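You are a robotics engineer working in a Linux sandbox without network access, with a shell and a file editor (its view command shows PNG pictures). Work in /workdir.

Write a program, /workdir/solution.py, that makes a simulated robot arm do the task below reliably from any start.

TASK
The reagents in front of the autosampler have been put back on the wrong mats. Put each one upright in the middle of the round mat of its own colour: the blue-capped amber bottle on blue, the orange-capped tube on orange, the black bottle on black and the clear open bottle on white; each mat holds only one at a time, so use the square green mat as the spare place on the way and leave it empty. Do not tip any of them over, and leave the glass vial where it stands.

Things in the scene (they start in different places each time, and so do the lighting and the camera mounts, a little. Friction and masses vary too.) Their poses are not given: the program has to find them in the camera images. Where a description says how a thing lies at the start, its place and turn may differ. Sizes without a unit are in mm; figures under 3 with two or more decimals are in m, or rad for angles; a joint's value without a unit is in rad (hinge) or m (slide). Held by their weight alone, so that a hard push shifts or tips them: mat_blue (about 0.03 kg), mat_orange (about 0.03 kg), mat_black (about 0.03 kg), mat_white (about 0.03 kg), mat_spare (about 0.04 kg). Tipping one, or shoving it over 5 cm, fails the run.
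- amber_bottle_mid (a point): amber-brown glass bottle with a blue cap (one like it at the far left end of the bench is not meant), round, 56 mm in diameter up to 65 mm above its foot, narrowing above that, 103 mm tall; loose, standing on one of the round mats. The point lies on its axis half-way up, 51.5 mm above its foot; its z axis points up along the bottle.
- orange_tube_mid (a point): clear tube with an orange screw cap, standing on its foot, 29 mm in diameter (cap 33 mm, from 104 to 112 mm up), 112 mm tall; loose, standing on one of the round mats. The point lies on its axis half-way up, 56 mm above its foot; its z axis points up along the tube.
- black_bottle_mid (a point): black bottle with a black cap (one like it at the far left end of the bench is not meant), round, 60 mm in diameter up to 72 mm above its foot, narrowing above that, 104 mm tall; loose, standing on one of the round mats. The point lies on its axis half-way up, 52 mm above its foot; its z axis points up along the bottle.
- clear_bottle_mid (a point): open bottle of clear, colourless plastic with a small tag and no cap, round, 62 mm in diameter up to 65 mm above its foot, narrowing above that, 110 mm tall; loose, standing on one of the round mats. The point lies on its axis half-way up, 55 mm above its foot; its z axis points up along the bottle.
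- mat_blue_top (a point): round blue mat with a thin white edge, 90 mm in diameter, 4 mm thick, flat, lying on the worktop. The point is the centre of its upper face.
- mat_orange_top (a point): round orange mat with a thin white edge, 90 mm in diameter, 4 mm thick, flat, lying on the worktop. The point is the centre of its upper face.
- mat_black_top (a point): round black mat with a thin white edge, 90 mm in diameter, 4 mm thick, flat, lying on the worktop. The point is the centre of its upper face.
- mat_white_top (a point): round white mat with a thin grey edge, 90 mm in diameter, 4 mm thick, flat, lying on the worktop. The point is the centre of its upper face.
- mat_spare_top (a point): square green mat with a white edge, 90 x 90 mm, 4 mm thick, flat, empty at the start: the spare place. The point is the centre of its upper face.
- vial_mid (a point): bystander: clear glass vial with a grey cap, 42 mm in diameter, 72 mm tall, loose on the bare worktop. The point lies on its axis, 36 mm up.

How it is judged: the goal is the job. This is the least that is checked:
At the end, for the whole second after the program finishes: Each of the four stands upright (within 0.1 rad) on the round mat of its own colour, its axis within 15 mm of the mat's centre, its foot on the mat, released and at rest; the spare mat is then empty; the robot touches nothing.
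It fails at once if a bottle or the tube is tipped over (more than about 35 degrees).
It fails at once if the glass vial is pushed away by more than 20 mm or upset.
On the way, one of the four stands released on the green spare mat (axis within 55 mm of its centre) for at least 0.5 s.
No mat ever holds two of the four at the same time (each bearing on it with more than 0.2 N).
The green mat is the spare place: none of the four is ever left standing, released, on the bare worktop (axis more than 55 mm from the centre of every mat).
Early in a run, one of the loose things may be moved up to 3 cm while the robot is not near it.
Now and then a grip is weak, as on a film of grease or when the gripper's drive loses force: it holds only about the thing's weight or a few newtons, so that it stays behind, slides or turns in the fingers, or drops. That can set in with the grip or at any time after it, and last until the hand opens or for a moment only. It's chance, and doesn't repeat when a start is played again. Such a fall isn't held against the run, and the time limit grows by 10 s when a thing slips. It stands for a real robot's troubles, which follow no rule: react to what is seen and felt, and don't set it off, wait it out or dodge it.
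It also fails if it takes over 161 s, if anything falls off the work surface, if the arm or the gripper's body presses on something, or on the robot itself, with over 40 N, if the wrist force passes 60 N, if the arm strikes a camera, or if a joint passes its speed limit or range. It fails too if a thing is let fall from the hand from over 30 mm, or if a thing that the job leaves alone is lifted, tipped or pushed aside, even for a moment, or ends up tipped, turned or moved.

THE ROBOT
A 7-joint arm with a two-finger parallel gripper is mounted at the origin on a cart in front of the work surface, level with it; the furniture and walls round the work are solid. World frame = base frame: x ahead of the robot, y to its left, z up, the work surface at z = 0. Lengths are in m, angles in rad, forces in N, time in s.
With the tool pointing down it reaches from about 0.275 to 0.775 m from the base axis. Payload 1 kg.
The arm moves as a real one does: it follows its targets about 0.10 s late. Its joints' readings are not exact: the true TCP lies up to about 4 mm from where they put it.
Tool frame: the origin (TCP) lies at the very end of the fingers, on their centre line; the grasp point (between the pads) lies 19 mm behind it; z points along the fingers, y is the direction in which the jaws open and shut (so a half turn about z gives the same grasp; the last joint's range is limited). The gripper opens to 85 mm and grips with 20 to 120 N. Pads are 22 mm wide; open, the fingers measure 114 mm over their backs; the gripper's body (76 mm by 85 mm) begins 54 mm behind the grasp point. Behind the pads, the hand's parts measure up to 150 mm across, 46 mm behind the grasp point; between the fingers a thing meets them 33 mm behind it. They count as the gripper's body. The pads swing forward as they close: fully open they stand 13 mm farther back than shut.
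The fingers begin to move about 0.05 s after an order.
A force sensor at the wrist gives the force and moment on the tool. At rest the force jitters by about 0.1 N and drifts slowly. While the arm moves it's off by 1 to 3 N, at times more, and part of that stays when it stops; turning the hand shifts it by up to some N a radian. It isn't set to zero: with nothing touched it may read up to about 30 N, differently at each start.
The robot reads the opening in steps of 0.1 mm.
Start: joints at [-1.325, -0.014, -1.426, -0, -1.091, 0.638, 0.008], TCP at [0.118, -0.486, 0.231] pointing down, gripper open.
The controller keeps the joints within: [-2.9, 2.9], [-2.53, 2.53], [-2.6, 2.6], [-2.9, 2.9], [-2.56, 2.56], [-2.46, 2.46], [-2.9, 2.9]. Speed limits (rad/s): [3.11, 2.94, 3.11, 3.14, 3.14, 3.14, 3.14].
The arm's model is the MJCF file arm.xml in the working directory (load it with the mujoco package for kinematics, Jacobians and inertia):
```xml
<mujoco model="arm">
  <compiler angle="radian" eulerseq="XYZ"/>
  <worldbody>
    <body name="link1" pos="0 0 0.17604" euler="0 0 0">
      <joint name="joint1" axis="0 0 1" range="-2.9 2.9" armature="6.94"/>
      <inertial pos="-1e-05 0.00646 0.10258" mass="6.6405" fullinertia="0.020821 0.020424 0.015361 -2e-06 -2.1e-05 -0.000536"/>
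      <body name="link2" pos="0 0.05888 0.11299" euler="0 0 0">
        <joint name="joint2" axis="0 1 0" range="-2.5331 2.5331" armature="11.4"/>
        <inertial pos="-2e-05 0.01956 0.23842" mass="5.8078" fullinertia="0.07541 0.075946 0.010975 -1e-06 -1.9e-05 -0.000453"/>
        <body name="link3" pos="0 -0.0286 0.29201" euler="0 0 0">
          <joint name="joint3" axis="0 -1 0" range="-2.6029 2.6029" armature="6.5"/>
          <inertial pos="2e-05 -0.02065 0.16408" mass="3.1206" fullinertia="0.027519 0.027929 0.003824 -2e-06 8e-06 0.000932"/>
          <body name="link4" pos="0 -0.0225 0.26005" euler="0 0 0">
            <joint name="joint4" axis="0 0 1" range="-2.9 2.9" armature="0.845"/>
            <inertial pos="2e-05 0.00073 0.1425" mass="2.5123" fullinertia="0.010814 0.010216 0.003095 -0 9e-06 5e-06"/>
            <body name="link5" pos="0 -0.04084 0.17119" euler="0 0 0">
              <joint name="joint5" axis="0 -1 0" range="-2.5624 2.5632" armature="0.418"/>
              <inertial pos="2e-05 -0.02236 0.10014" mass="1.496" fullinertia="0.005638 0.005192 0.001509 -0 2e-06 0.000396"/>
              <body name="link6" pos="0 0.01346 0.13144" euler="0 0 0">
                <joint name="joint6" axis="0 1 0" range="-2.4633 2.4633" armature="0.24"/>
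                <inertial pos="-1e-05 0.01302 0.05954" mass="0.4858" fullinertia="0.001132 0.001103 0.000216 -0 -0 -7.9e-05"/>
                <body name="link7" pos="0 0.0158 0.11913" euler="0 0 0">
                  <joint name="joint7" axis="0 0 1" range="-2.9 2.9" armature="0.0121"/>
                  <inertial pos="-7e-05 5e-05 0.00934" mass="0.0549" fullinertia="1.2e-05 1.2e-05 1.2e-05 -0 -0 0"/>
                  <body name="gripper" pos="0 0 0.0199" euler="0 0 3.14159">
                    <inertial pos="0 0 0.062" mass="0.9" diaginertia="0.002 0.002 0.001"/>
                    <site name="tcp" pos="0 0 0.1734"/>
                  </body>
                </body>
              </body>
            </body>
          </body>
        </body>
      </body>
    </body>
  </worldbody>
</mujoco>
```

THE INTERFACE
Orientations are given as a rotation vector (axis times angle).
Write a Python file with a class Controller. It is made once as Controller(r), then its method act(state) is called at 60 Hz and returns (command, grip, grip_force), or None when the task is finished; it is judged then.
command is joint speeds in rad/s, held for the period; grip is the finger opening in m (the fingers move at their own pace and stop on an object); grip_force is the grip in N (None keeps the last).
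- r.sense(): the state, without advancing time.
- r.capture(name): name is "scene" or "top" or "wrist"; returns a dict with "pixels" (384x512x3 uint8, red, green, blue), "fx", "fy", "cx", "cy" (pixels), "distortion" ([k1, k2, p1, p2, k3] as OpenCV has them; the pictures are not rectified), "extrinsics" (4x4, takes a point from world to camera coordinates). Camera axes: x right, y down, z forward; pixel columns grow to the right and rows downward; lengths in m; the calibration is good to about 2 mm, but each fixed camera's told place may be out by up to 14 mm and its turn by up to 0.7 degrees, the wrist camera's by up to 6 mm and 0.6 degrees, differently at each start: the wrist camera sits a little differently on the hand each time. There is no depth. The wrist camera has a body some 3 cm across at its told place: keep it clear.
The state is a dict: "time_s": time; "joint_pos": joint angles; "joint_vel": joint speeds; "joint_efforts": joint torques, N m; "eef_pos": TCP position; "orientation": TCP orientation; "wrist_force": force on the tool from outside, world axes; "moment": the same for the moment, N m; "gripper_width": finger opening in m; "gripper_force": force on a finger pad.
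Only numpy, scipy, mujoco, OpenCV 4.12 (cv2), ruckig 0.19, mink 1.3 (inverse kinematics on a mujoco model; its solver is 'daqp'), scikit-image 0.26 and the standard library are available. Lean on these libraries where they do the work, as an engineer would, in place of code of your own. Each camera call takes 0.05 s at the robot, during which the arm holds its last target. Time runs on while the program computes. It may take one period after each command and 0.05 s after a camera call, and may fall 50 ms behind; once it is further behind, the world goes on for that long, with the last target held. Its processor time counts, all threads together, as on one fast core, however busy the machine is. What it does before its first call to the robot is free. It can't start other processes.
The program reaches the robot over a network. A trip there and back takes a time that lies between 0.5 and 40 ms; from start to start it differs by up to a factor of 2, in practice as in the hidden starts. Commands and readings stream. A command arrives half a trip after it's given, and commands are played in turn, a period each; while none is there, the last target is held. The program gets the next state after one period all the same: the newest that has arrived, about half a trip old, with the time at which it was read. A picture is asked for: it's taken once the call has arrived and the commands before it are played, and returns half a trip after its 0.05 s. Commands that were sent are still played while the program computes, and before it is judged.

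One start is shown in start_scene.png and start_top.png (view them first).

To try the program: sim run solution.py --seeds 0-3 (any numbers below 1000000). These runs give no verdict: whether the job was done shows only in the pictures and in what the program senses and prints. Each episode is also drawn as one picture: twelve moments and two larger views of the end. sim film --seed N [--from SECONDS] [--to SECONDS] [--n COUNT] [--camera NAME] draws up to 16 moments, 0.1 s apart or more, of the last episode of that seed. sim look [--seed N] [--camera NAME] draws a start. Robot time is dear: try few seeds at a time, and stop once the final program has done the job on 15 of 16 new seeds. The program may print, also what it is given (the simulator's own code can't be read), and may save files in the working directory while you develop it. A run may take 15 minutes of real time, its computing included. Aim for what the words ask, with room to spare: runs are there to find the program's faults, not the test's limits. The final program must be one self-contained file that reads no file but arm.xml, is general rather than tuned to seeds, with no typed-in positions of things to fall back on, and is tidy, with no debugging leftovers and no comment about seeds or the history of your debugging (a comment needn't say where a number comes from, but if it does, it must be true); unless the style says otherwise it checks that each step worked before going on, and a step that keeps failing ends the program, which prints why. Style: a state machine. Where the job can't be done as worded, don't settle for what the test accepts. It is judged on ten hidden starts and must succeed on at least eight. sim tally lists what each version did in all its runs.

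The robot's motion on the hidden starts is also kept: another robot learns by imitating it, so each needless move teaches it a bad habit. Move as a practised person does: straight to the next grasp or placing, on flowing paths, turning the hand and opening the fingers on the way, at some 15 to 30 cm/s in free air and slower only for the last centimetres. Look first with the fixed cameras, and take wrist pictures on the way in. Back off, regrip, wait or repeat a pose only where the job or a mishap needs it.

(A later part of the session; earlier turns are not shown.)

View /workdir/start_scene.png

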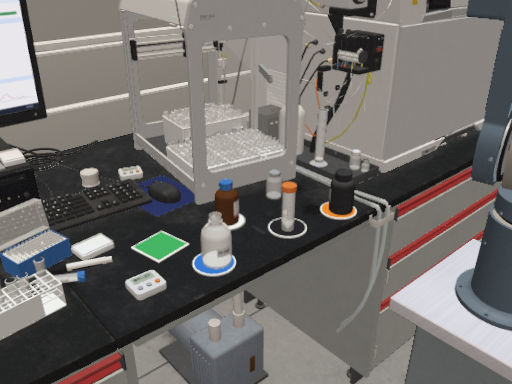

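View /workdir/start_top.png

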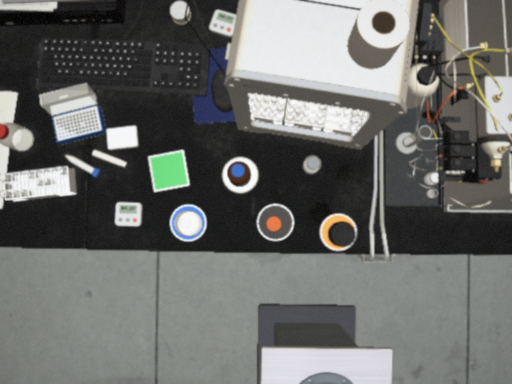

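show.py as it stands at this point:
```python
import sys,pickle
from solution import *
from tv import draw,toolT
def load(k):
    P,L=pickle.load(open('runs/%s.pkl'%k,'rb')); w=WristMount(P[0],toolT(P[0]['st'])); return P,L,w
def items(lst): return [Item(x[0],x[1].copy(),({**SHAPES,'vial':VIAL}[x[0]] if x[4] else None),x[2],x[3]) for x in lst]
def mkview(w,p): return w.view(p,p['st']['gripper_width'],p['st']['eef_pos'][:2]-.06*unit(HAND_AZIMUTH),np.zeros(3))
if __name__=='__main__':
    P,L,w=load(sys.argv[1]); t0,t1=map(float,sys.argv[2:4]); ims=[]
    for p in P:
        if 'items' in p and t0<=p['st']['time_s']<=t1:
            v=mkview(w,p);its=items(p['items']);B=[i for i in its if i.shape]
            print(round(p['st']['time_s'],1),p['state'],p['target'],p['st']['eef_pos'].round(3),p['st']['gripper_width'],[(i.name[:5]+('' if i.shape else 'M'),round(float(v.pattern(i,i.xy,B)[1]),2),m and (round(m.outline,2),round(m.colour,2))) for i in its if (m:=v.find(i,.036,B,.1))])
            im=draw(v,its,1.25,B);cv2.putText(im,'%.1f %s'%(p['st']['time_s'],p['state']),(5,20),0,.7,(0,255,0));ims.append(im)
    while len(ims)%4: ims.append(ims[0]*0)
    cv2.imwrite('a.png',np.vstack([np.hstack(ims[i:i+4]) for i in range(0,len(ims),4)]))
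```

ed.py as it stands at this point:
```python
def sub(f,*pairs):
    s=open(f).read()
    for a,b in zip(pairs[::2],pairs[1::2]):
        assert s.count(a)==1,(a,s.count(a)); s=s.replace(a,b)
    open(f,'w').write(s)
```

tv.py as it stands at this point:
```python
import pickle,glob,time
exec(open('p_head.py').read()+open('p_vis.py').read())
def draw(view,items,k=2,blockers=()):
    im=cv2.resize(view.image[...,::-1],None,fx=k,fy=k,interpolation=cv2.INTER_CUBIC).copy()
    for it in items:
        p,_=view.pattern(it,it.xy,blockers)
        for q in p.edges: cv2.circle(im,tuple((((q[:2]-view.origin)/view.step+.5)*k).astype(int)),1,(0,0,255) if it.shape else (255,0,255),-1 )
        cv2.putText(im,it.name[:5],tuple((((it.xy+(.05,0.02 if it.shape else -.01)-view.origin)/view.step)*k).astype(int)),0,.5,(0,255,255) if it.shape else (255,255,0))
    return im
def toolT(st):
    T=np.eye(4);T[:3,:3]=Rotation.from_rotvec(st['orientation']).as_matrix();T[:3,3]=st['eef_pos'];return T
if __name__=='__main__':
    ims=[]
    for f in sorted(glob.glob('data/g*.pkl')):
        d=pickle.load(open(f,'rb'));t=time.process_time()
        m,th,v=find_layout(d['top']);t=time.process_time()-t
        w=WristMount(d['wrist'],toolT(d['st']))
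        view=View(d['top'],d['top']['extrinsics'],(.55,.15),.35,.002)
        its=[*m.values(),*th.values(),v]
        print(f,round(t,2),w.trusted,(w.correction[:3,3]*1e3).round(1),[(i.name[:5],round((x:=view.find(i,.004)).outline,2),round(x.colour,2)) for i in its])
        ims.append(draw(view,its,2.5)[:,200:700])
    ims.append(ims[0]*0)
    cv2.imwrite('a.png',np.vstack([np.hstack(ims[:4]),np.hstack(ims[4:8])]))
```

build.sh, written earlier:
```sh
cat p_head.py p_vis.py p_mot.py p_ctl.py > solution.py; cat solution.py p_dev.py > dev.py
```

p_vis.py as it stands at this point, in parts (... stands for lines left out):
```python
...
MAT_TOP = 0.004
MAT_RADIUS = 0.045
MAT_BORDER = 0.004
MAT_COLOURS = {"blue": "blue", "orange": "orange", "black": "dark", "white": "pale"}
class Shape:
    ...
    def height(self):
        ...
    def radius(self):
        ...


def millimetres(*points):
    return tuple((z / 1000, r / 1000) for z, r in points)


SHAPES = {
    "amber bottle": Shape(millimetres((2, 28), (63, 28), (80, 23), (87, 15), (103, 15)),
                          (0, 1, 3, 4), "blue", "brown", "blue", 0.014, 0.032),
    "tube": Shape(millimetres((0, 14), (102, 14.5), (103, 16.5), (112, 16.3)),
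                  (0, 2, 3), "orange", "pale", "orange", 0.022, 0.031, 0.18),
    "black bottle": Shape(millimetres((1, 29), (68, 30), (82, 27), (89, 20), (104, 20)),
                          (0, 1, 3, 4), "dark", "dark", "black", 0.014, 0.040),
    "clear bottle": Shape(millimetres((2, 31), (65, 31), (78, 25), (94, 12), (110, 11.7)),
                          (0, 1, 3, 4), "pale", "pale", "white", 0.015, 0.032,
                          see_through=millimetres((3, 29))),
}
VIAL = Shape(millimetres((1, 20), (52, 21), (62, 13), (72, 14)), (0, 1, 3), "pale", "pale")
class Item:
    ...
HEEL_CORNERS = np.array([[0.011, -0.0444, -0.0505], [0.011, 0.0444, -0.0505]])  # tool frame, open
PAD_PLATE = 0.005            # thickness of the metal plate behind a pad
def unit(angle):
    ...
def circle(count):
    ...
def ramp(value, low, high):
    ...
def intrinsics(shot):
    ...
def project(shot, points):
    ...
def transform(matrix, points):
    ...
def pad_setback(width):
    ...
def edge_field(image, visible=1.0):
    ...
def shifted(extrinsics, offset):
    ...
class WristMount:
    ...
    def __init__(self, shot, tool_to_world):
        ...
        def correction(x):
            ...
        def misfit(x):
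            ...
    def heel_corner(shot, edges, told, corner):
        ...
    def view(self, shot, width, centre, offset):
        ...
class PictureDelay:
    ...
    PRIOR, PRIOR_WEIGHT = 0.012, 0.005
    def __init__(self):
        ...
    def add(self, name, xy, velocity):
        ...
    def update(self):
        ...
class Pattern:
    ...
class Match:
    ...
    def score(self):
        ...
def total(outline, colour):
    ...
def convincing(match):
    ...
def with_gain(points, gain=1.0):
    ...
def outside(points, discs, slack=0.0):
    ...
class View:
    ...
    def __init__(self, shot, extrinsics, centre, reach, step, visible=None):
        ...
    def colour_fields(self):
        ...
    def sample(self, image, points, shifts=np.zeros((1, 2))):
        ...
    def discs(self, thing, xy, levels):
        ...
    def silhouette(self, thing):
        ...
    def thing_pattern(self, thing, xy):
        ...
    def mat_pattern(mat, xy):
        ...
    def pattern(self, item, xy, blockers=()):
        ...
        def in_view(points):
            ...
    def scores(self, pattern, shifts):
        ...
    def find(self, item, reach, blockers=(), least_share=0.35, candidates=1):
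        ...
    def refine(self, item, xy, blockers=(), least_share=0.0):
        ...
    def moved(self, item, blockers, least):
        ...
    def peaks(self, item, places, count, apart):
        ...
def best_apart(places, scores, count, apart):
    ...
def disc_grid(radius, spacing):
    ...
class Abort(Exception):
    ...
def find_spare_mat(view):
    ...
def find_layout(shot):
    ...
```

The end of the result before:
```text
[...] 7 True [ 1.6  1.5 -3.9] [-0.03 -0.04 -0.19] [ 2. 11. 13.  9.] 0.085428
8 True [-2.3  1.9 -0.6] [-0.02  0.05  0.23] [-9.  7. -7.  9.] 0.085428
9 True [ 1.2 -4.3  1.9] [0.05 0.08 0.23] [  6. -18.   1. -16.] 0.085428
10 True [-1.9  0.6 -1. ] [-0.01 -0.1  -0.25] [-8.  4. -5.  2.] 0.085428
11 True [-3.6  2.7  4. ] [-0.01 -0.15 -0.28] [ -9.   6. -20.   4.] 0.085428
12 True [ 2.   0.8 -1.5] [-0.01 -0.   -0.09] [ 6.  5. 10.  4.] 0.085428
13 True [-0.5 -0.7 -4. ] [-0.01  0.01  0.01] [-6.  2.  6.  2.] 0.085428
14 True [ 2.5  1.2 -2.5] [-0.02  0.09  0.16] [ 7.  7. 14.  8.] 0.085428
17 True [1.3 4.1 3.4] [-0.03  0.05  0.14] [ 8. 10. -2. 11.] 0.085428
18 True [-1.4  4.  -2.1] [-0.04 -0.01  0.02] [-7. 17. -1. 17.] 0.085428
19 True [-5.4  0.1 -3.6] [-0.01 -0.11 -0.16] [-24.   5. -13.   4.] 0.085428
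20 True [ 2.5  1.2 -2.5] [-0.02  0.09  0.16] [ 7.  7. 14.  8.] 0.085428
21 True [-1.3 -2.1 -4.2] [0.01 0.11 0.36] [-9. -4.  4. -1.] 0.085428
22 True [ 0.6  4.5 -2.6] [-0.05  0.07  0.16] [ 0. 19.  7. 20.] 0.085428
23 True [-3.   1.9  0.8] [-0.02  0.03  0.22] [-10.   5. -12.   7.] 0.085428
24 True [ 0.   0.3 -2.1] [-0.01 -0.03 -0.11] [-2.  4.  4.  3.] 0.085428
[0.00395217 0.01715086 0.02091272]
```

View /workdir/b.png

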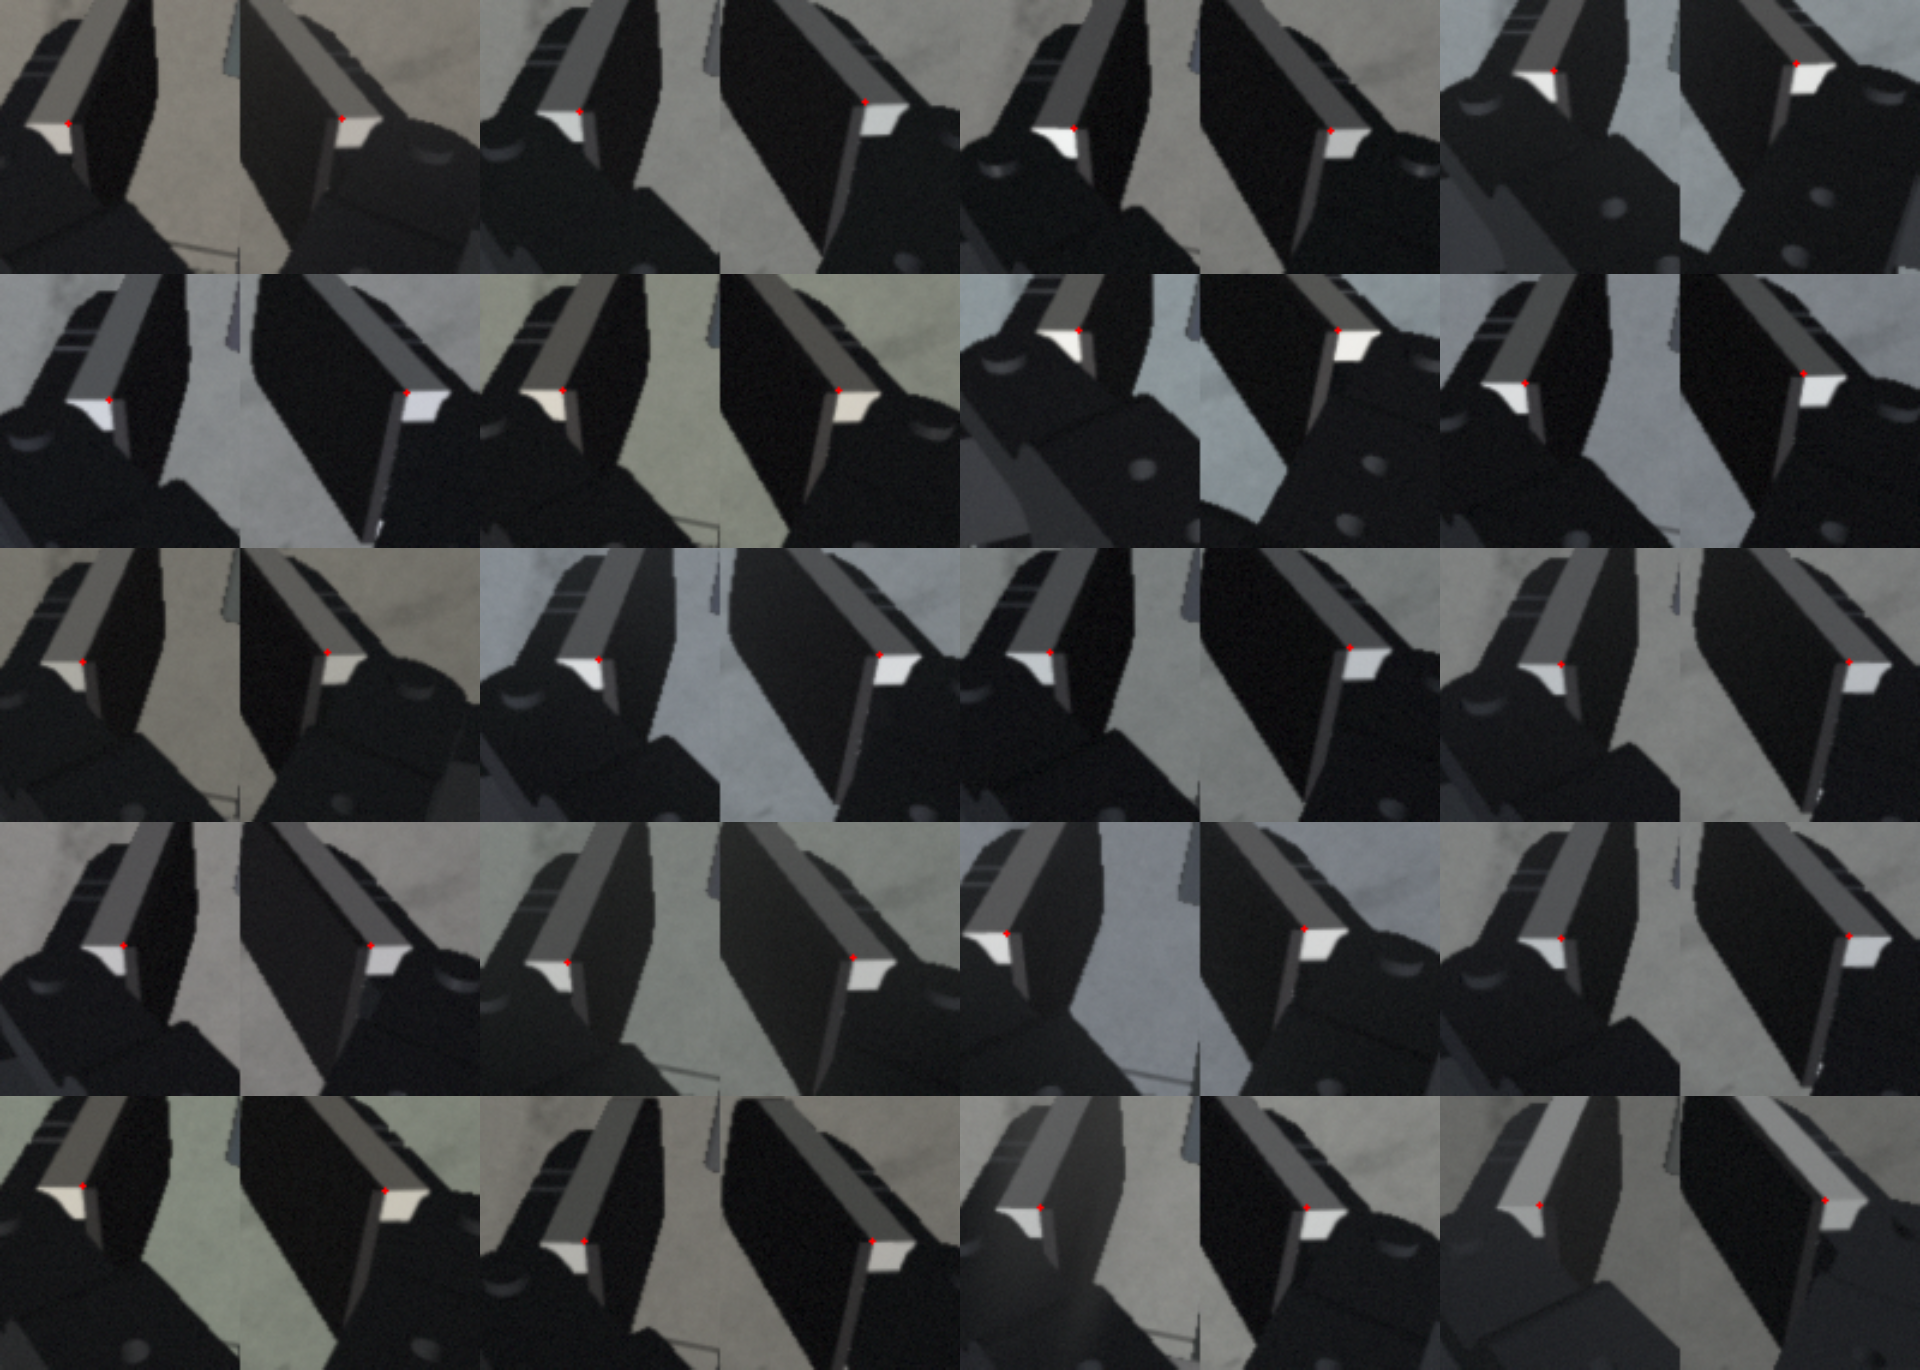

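```bash
cd /workdir; cat > fit.py <<'E'
from show import *
import dataclasses as dc
name=list(SHAPES)[int(sys.argv[1])];obs=[]
for k in (3,4,5,7,8,9,10,11,12,13,17,18,21,22,23,24):
    P,L,w=load(k);n=0
    for p in P:
        if 'items' in p and p['target']==name and p['state'] in('REACH','RELEASE') and n<3:
            its=items(p['items']);obs.append((mkview(w,p),[i for i in its if i.name==name][0]));n+=1
sh=SHAPES[name];n=len(sh.profile)
def mk(a): return dc.replace(sh,profile=tuple(map(tuple,a[:n])),see_through=tuple(map(tuple,a[n:])))
def f(a): return np.mean([v.refine(dc.replace(i,shape=mk(a)),i.xy).outline for v,i in obs])
a=np.array(sh.profile+sh.see_through);best=f(a);print(name,best,len(obs))
for rep in range(3):
  for k in range(len(a)):
    for j in (0,1):
        if (k,j) in((n-1,0),(1,1)): continue
        base=a.copy()
        for d in np.array([-2,-1,-.5,.5,1,2])*(.001 if j else .002):
            q=base.copy();q[k,j]+=d
            if np.any(np.diff(q[:n,0])<=0) or q[:,0].min()<0: continue
            s=f(q)
            if s>best+2e-3: best,a=s,q
print(name,best,(a*1e3).round(1).tolist())
E
for i in 0 1 2 3; do OMP_NUM_THREADS=1 python fit.py $i & done; wait
mkdir -p looks; for s in $(seq 100 139); do f=$(sim look --seed $s --camera top | awk '{print $2}'); cp $f looks/$s.png; done; ls looks | wc -l
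```

```text
tube 0.5986510093013445 36
tube 0.6427117089430491 [[4.0, 14.0], [102.0, 14.5], [103.0, 17.0], [112.0, 16.3]]
amber bottle 0.5855822294950486 40
amber bottle 0.6282606974244118 [[6.0, 27.0], [63.0, 28.0], [81.0, 23.5], [87.0, 15.0], [103.0, 15.0]]
black bottle 0.4833436975112328 39
black bottle 0.5614622793136499 [[7.0, 28.0], [64.0, 30.0], [82.0, 26.0], [88.0, 20.0], [104.0, 19.5]]
clear bottle 0.46720100625565175 38
clear bottle 0.546502958787115 [[6.0, 30.5], [66.0, 31.0], [78.0, 26.0], [95.0, 11.5], [110.0, 10.2], [3.0, 30.0]]
40
```

```bash
cd /workdir; python - <<'E'
from ed import sub
sub('p_vis.py',"(2, 28), (63, 28), (80, 23), (87, 15)","(4, 27.5), (63, 28), (81, 23.5), (87, 15)","(0, 14), (102, 14.5), (103, 16.5)","(2, 14), (102, 14.5), (103, 16.8)",
"(1, 29), (68, 30), (82, 27), (89, 20), (104, 20)","(5, 28.5), (64, 30), (82, 26), (88, 20), (104, 19.5)","(2, 31), (65, 31), (78, 25), (94, 12), (110, 11.7)","(5, 30.7), (66, 31), (78, 26), (95, 11.5), (110, 10.3)","millimetres((3, 29))","millimetres((3, 30))")
E
sh build.sh; cat > stress.py <<'E'
from show import *
import dataclasses as dc,time
rng=np.random.default_rng(0);n=bad=0;tt=[];lo={};ghost={}
for k in sys.argv[1:]:
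    P,L,w=load(k)
    for p in P:
        if 'items' not in p or p['state'] not in('REACH','RELEASE','SEARCH','WITHDRAW'): continue
        v=mkview(w,p);its=items(p['items']);i=[i for i in its if i.name==p['target']][0];B=[b for b in its[:5] if b is not i]
        t=v.find(i,.055,B,.3,4)
        if t is None or np.linalg.norm(t.xy-i.xy)>.004: print('differs',k,p['st']['time_s'],p['state'],i.name,t,i.xy)
        if t is None: continue
        lo.setdefault(i.name,[]).append(round(t.outline,2))
        for r in (.015,.03,.045):
            t0=time.process_time();m=v.find(dc.replace(i,xy=t.xy+r*unit(rng.uniform(0,7))),.055,B,.3,4);n+=1;tt.append(time.process_time()-t0)
            if not convincing(m) or np.linalg.norm(m.xy-t.xy)>.003: bad+=1;print('bad',k,p['st']['time_s'],p['state'],i.name,r,m and ((m.xy-t.xy)*1e3).round(),m and round(m.score,2),round(t.score,2))
        for mat in its[5:]:
            if min(np.linalg.norm(b.xy-mat.xy) for b in its[:5])>.08 and np.linalg.norm(mat.xy-p['st']['eef_pos'][:2])<.16:
                for nm,sh in SHAPES.items():
                    m=v.find(Item(nm,mat.xy,sh),.04,its[:5],.5,4)
                    if m and m.colour>.45: ghost.setdefault(nm,[]).append(round(m.outline,2))
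print(n,bad,np.max(tt),np.mean(tt));print({k:sorted(v)[:3] for k,v in lo.items()});print('ghost',{k:sorted(v)[-4:] for k,v in ghost.items()})
E
export OMP_NUM_THREADS=1; python stress.py 3 4 5 6 7 & python stress.py 8 9 10 11 12 & python stress.py 13 14 15 17 18 & python stress.py 19 20 21 22 23 24; wait
cat > tl.py <<'E'
from tv import *
c=pickle.load(open('data/g0.pkl','rb'))['top'];ims=[]
for f in sorted(glob.glob('looks/*.png')):
    s=dict(c,pixels=cv2.imread(f)[...,::-1].copy());m,th,v=find_layout(s)
    view=View(s,s['extrinsics'],(.55,.15),.35,.002)
    im=draw(view,[*m.values(),*th.values(),v],1.5)[30:500,110:370];ims.append(im)
for j in (0,1): cv2.imwrite('ab'[j]+'.png',np.vstack([np.hstack((ims+[ims[0]*0]*2)[i:i+7]) for i in range(21*j,21*j+21,7)]))
E
python tl.py
```

View /workdir/a.png

View /workdir/b.png

```text
192 0 0.013825221000000054 0.009360645442708324
{'tube': [0.56, 0.6, 0.6], 'clear bottle': [0.5, 0.51, 0.51], 'amber bottle': [0.53, 0.54, 0.56], 'black bottle': [0.46, 0.5, 0.51]}
ghost {'clear bottle': [0.11, 0.19, 0.21, 0.21], 'black bottle': [0.04, 0.08, 0.09, 0.09], 'amber bottle': [0.1, 0.1], 'tube': [0.16, 0.18]}
195 0 0.013742801000000027 0.009332334430769224
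{'amber bottle': [0.55, 0.55, 0.55], 'black bottle': [0.5, 0.51, 0.51], 'tube': [0.58, 0.6, 0.6], 'clear bottle': [0.46, 0.47, 0.48]}
ghost {'black bottle': [0.04, 0.09, 0.11, 0.14], 'tube': [0.07, 0.18], 'clear bottle': [0.09, 0.27], 'amber bottle': [0.11]}
219 0 0.012795710000000238 0.009455026310502289
{'amber bottle': [0.55, 0.55, 0.57], 'clear bottle': [0.43, 0.45, 0.52], 'black bottle': [0.39, 0.47, 0.48], 'tube': [0.55, 0.56, 0.6]}
ghost {'black bottle': [0.09, 0.11, 0.12, 0.15], 'clear bottle': [0.06, 0.1, 0.32, 0.32], 'tube': [0.09, 0.16, 0.3, 0.3]}
differs 19 10.7917 REACH clear bottle Match(xy=array([ 0.47700065, -0.0606602 ]), outline=0.443360835313797, colour=0.8910472095012665) [ 0.44775065 -0.0411602 ]
differs 19 27.425 REACH amber bottle Match(xy=array([0.4705215 , 0.19788011]), outline=0.4872991442680359, colour=0.6355190426111221) [0.47256317 0.19342177]
differs 23 3.25 REACH tube Match(xy=array([0.45928582, 0.14586069]), outline=0.5030651688575745, colour=0.9185915887355804) [0.45970249 0.15031902]
bad 23 3.25 REACH tube 0.03 [0. 4.] 0.96 0.96
234 1 0.013508019999999954 0.00968611333760686
{'amber bottle': [0.44, 0.49, 0.5], 'clear bottle': [0.35, 0.41, 0.42], 'tube': [0.46, 0.5, 0.52], 'black bottle': [0.44, 0.44, 0.53]}
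ghost {'black bottle': [0.1, 0.11, 0.13, 0.16], 'clear bottle': [0.05, 0.07, 0.08, 0.21], 'tube': [0.02, 0.07, 0.08, 0.35]}
```

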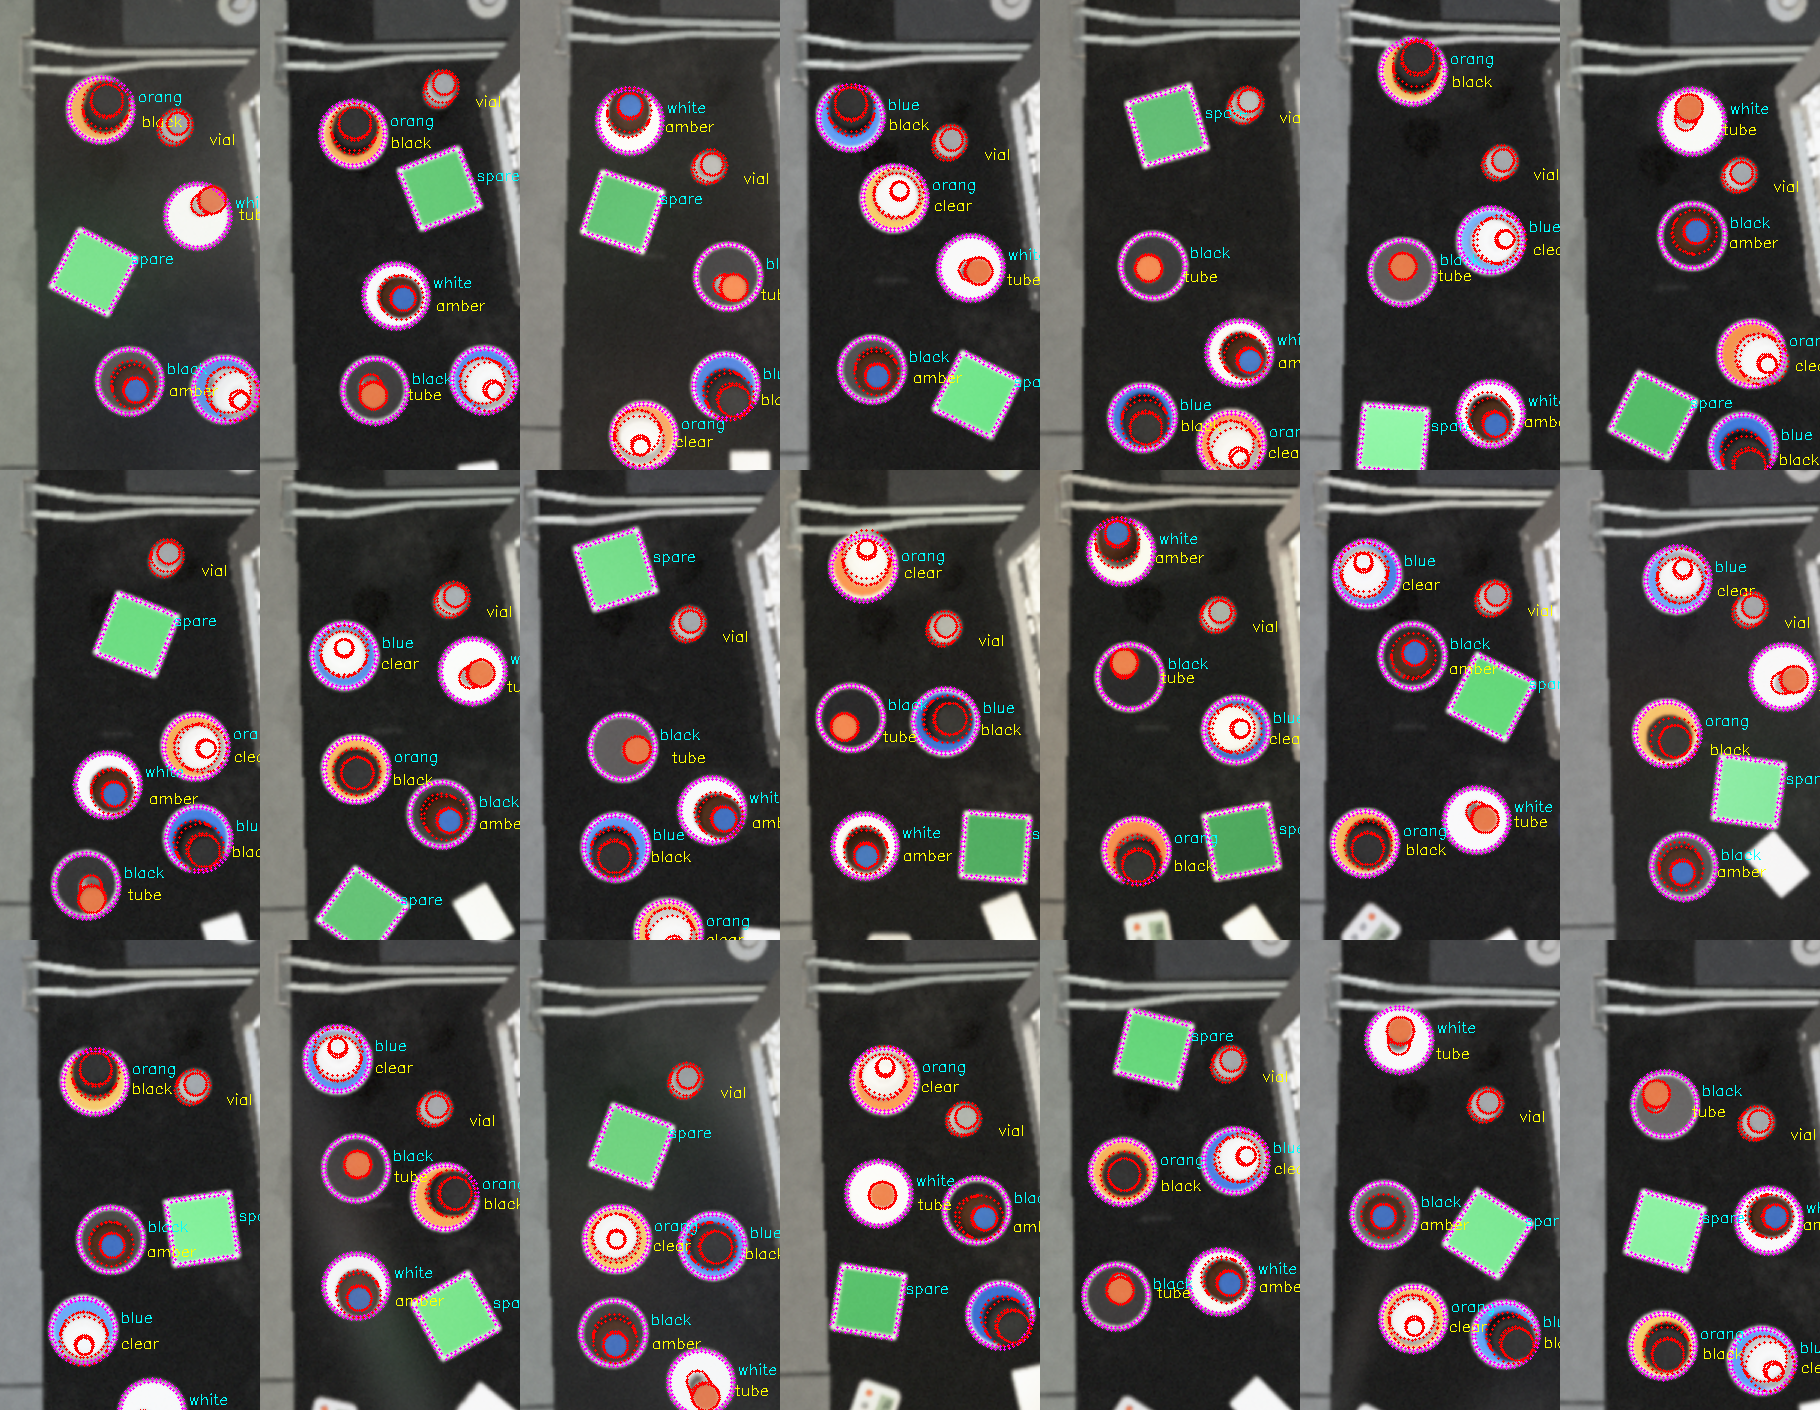

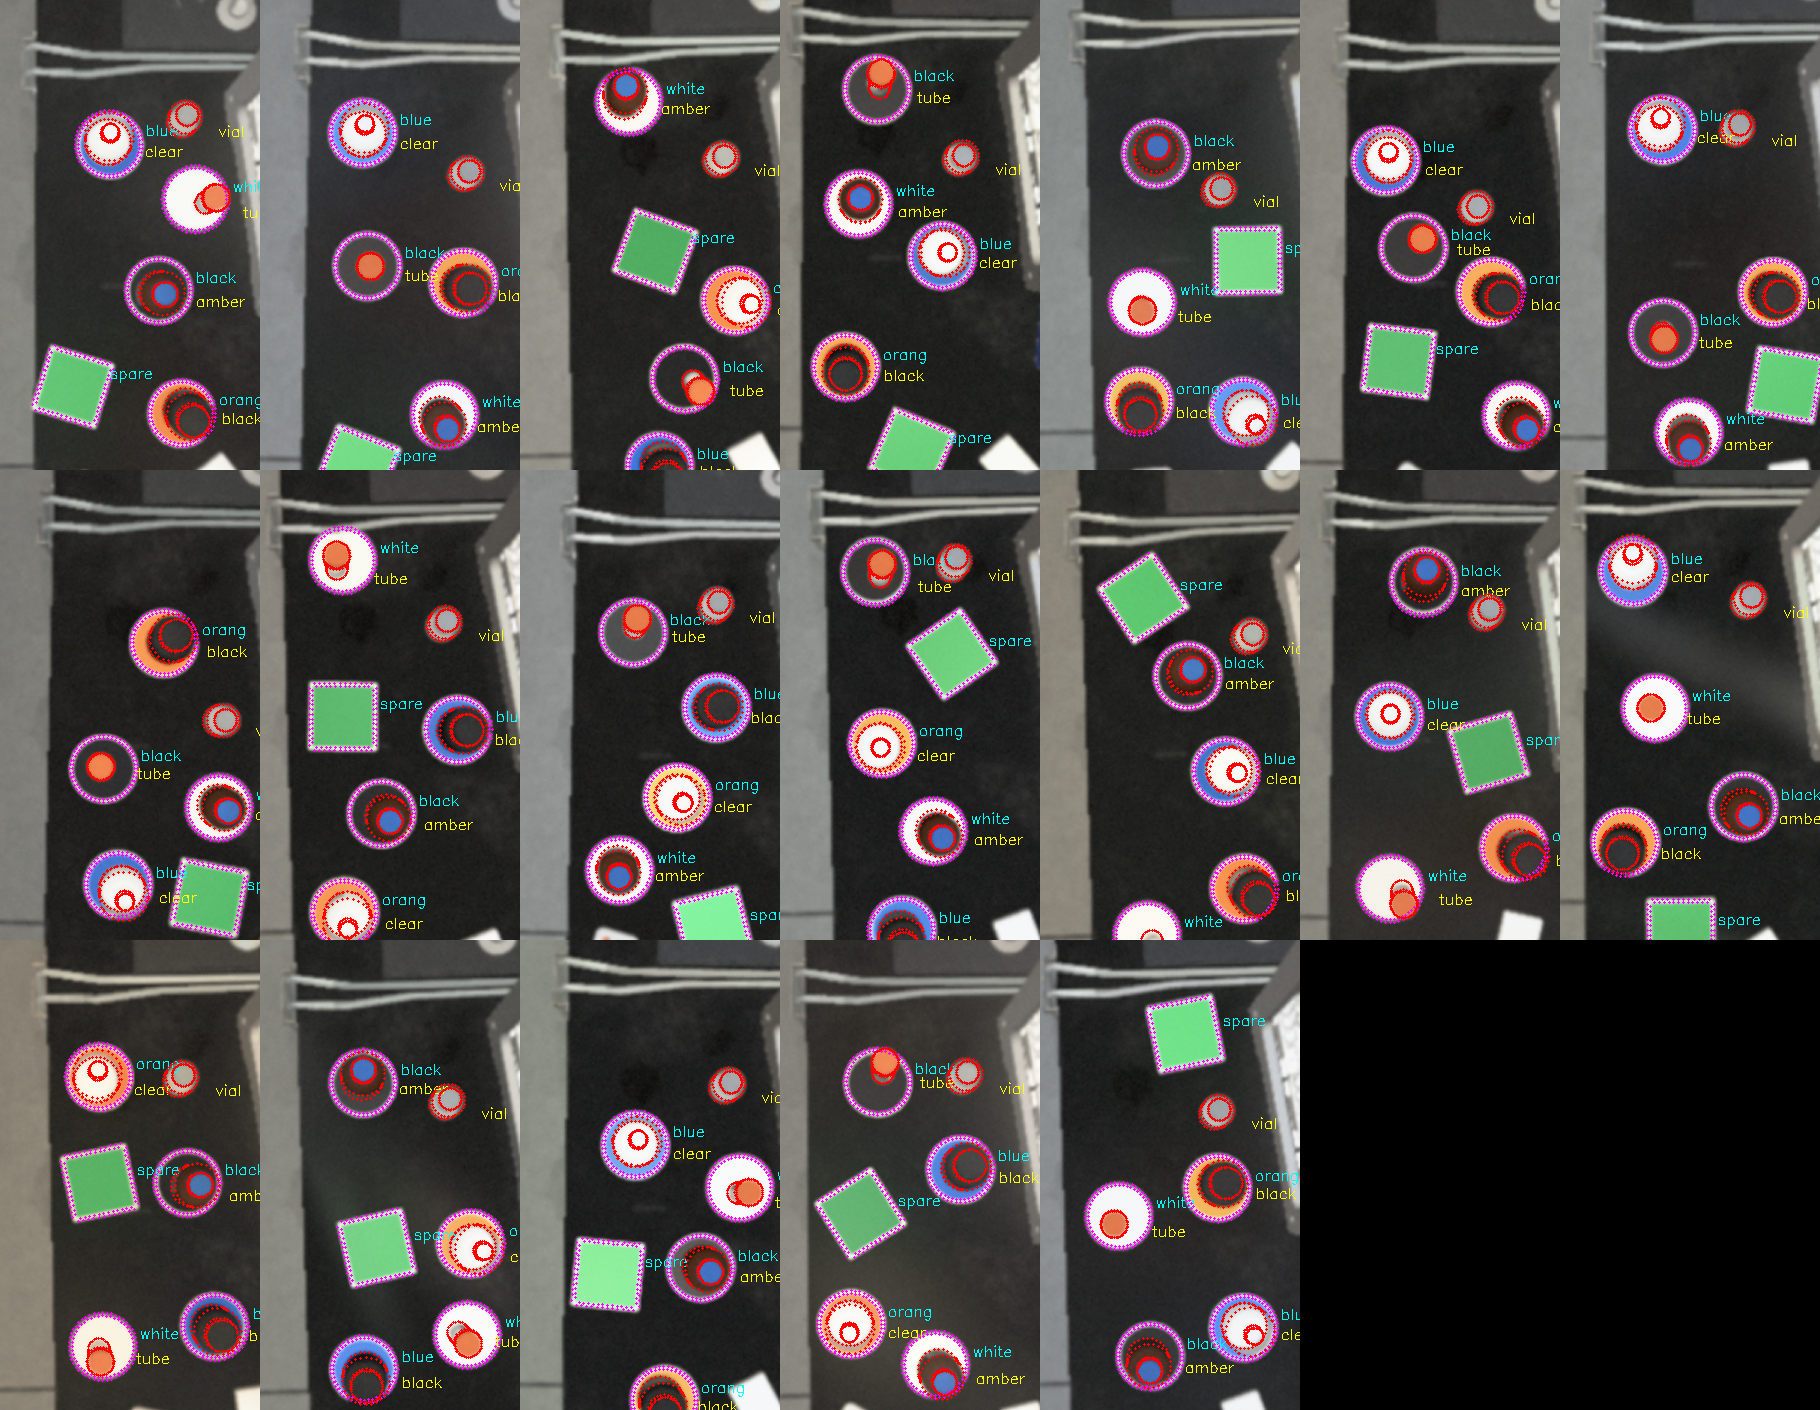

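```bash
cd /workdir; cat dev.py - > inj.py <<'E'

_D = Controller
class Controller(_D):
    left = 0; done = 0
    def act(s, st):
        c = super().act(st)
        if c and s.state is State.CARRY:
            d = np.linalg.norm(s.thing.xy - s.goal.xy)
            if s.done < 1 and s.thing.name != 'tube' and s.arm.position[2] < .13 and .06 < d < .09 and np.linalg.norm(s.arm.velocity[:2]) > .2:
                s.done += 1; s.left = 7; print('inject', st['time_s'], s.thing.name)
            if s.left:
                s.left -= 1; c = (c[0], s.thing.shape.width + .008, c[2])
        return c
E
sim run inj.py --seeds 15,19,21
```

```text
seed 15: ran (8.87 s, 0.16 s of it while the program computed)
  peaks (forces smoothed over 0.04 s; joint_speed as a share of its limit): {'wrist_N': 6.43, 'joint_speed': 0.4}
  printed:
    inject 4.95 amber bottle
    At 5.9 s the amber bottle slipped out of the fingers; looking for it.
      6.4 SEARCH unseen amber bottle
      7.3 SEARCH unseen amber bottle
    Gave up in SEARCH: the amber bottle is not standing anywhere in view; it may have fallen over.
    delay 9 top_err [ 1. -6.] final {'amber bottle': 185.1, 'tube': 188.2, 'black bottle': 170.5, 'clear bottle': 191.9}
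    carries amb 4s w33>33 dz66 f0 H
    log 25
seed 19: ran (45.08 s, 0.23 s of it while the program computed)
  peaks (forces smoothed over 0.04 s; joint_speed as a share of its limit): {'wrist_N': 21.96, 'joint_speed': 0.26}
  printed:
      8.7 REACH jump [('black bottle', [-0.0, 8.0]), ('blueM', [0.0, 7.0])]
    inject 10.6917 black bottle
    At 11.7 s the black bottle slipped out of the fingers; looking for it.
      12.1 SEARCH jump [('black bottle', [6.0, 42.0])]
      15.4 RELEASE jump [('black bottle', [-5.0, -5.0])]
    At 35.8 s the amber bottle slipped out of the fingers; looking for it.
    At 38.2 s the amber bottle slipped out of the fingers; looking for it.
    Done: every reagent stands on its own mat.
    delay 8 top_err [-11. -15.] final {'amber bottle': 1.4, 'tube': 0.9, 'black bottle': 9.7, 'clear bottle': 3.2}
    carries tub 4s w31>31 dz0 f24 | bla 10s w40>40 dz66 f0 H | bla 14s w42>42 dz4 f19 | tub 18s w31>31 dz-0 f24 | amb 24s w31>31 dz0 f23 H | cle 30s w33>33 dz0 f20 | amb 35s w32>21 dz25 f0 | amb 38s w32>18 dz22 f0 | amb 40s w32>32 dz0 f23
    log 27
seed 21: ran (24.69 s, 0.14 s of it while the program computed)
  peaks (forces smoothed over 0.04 s; joint_speed as a share of its limit): {'wrist_N': 9.53, 'joint_speed': 0.34}
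  printed:
      6.6 RELEASE jump [('tube', [0.0, 11.0])]
    inject 20.7583 amber bottle
    At 21.7 s the amber bottle slipped out of the fingers; looking for it.
      22.2 SEARCH unseen amber bottle
      23.1 SEARCH unseen amber bottle
    Gave up in SEARCH: the amber bottle is not standing anywhere in view; it may have fallen over.
    delay 0 top_err [-11. -11.] final {'amber bottle': 134.9, 'tube': 0.5, 'black bottle': 126.0, 'clear bottle': 1.6}
    carries tub 4s w31>31 dz3 f6 | cle 9s w33>33 dz1 f22 H | tub 15s w31>31 dz0 f24 | amb 20s w32>32 dz66 f0 H
    log 26
seed 15 drawn, picture: /workdir/pics/film_36_15.png
seed 19 drawn, picture: /workdir/pics/film_36_19.png
seed 21 drawn, picture: /workdir/pics/film_36_21.png
3 run
```

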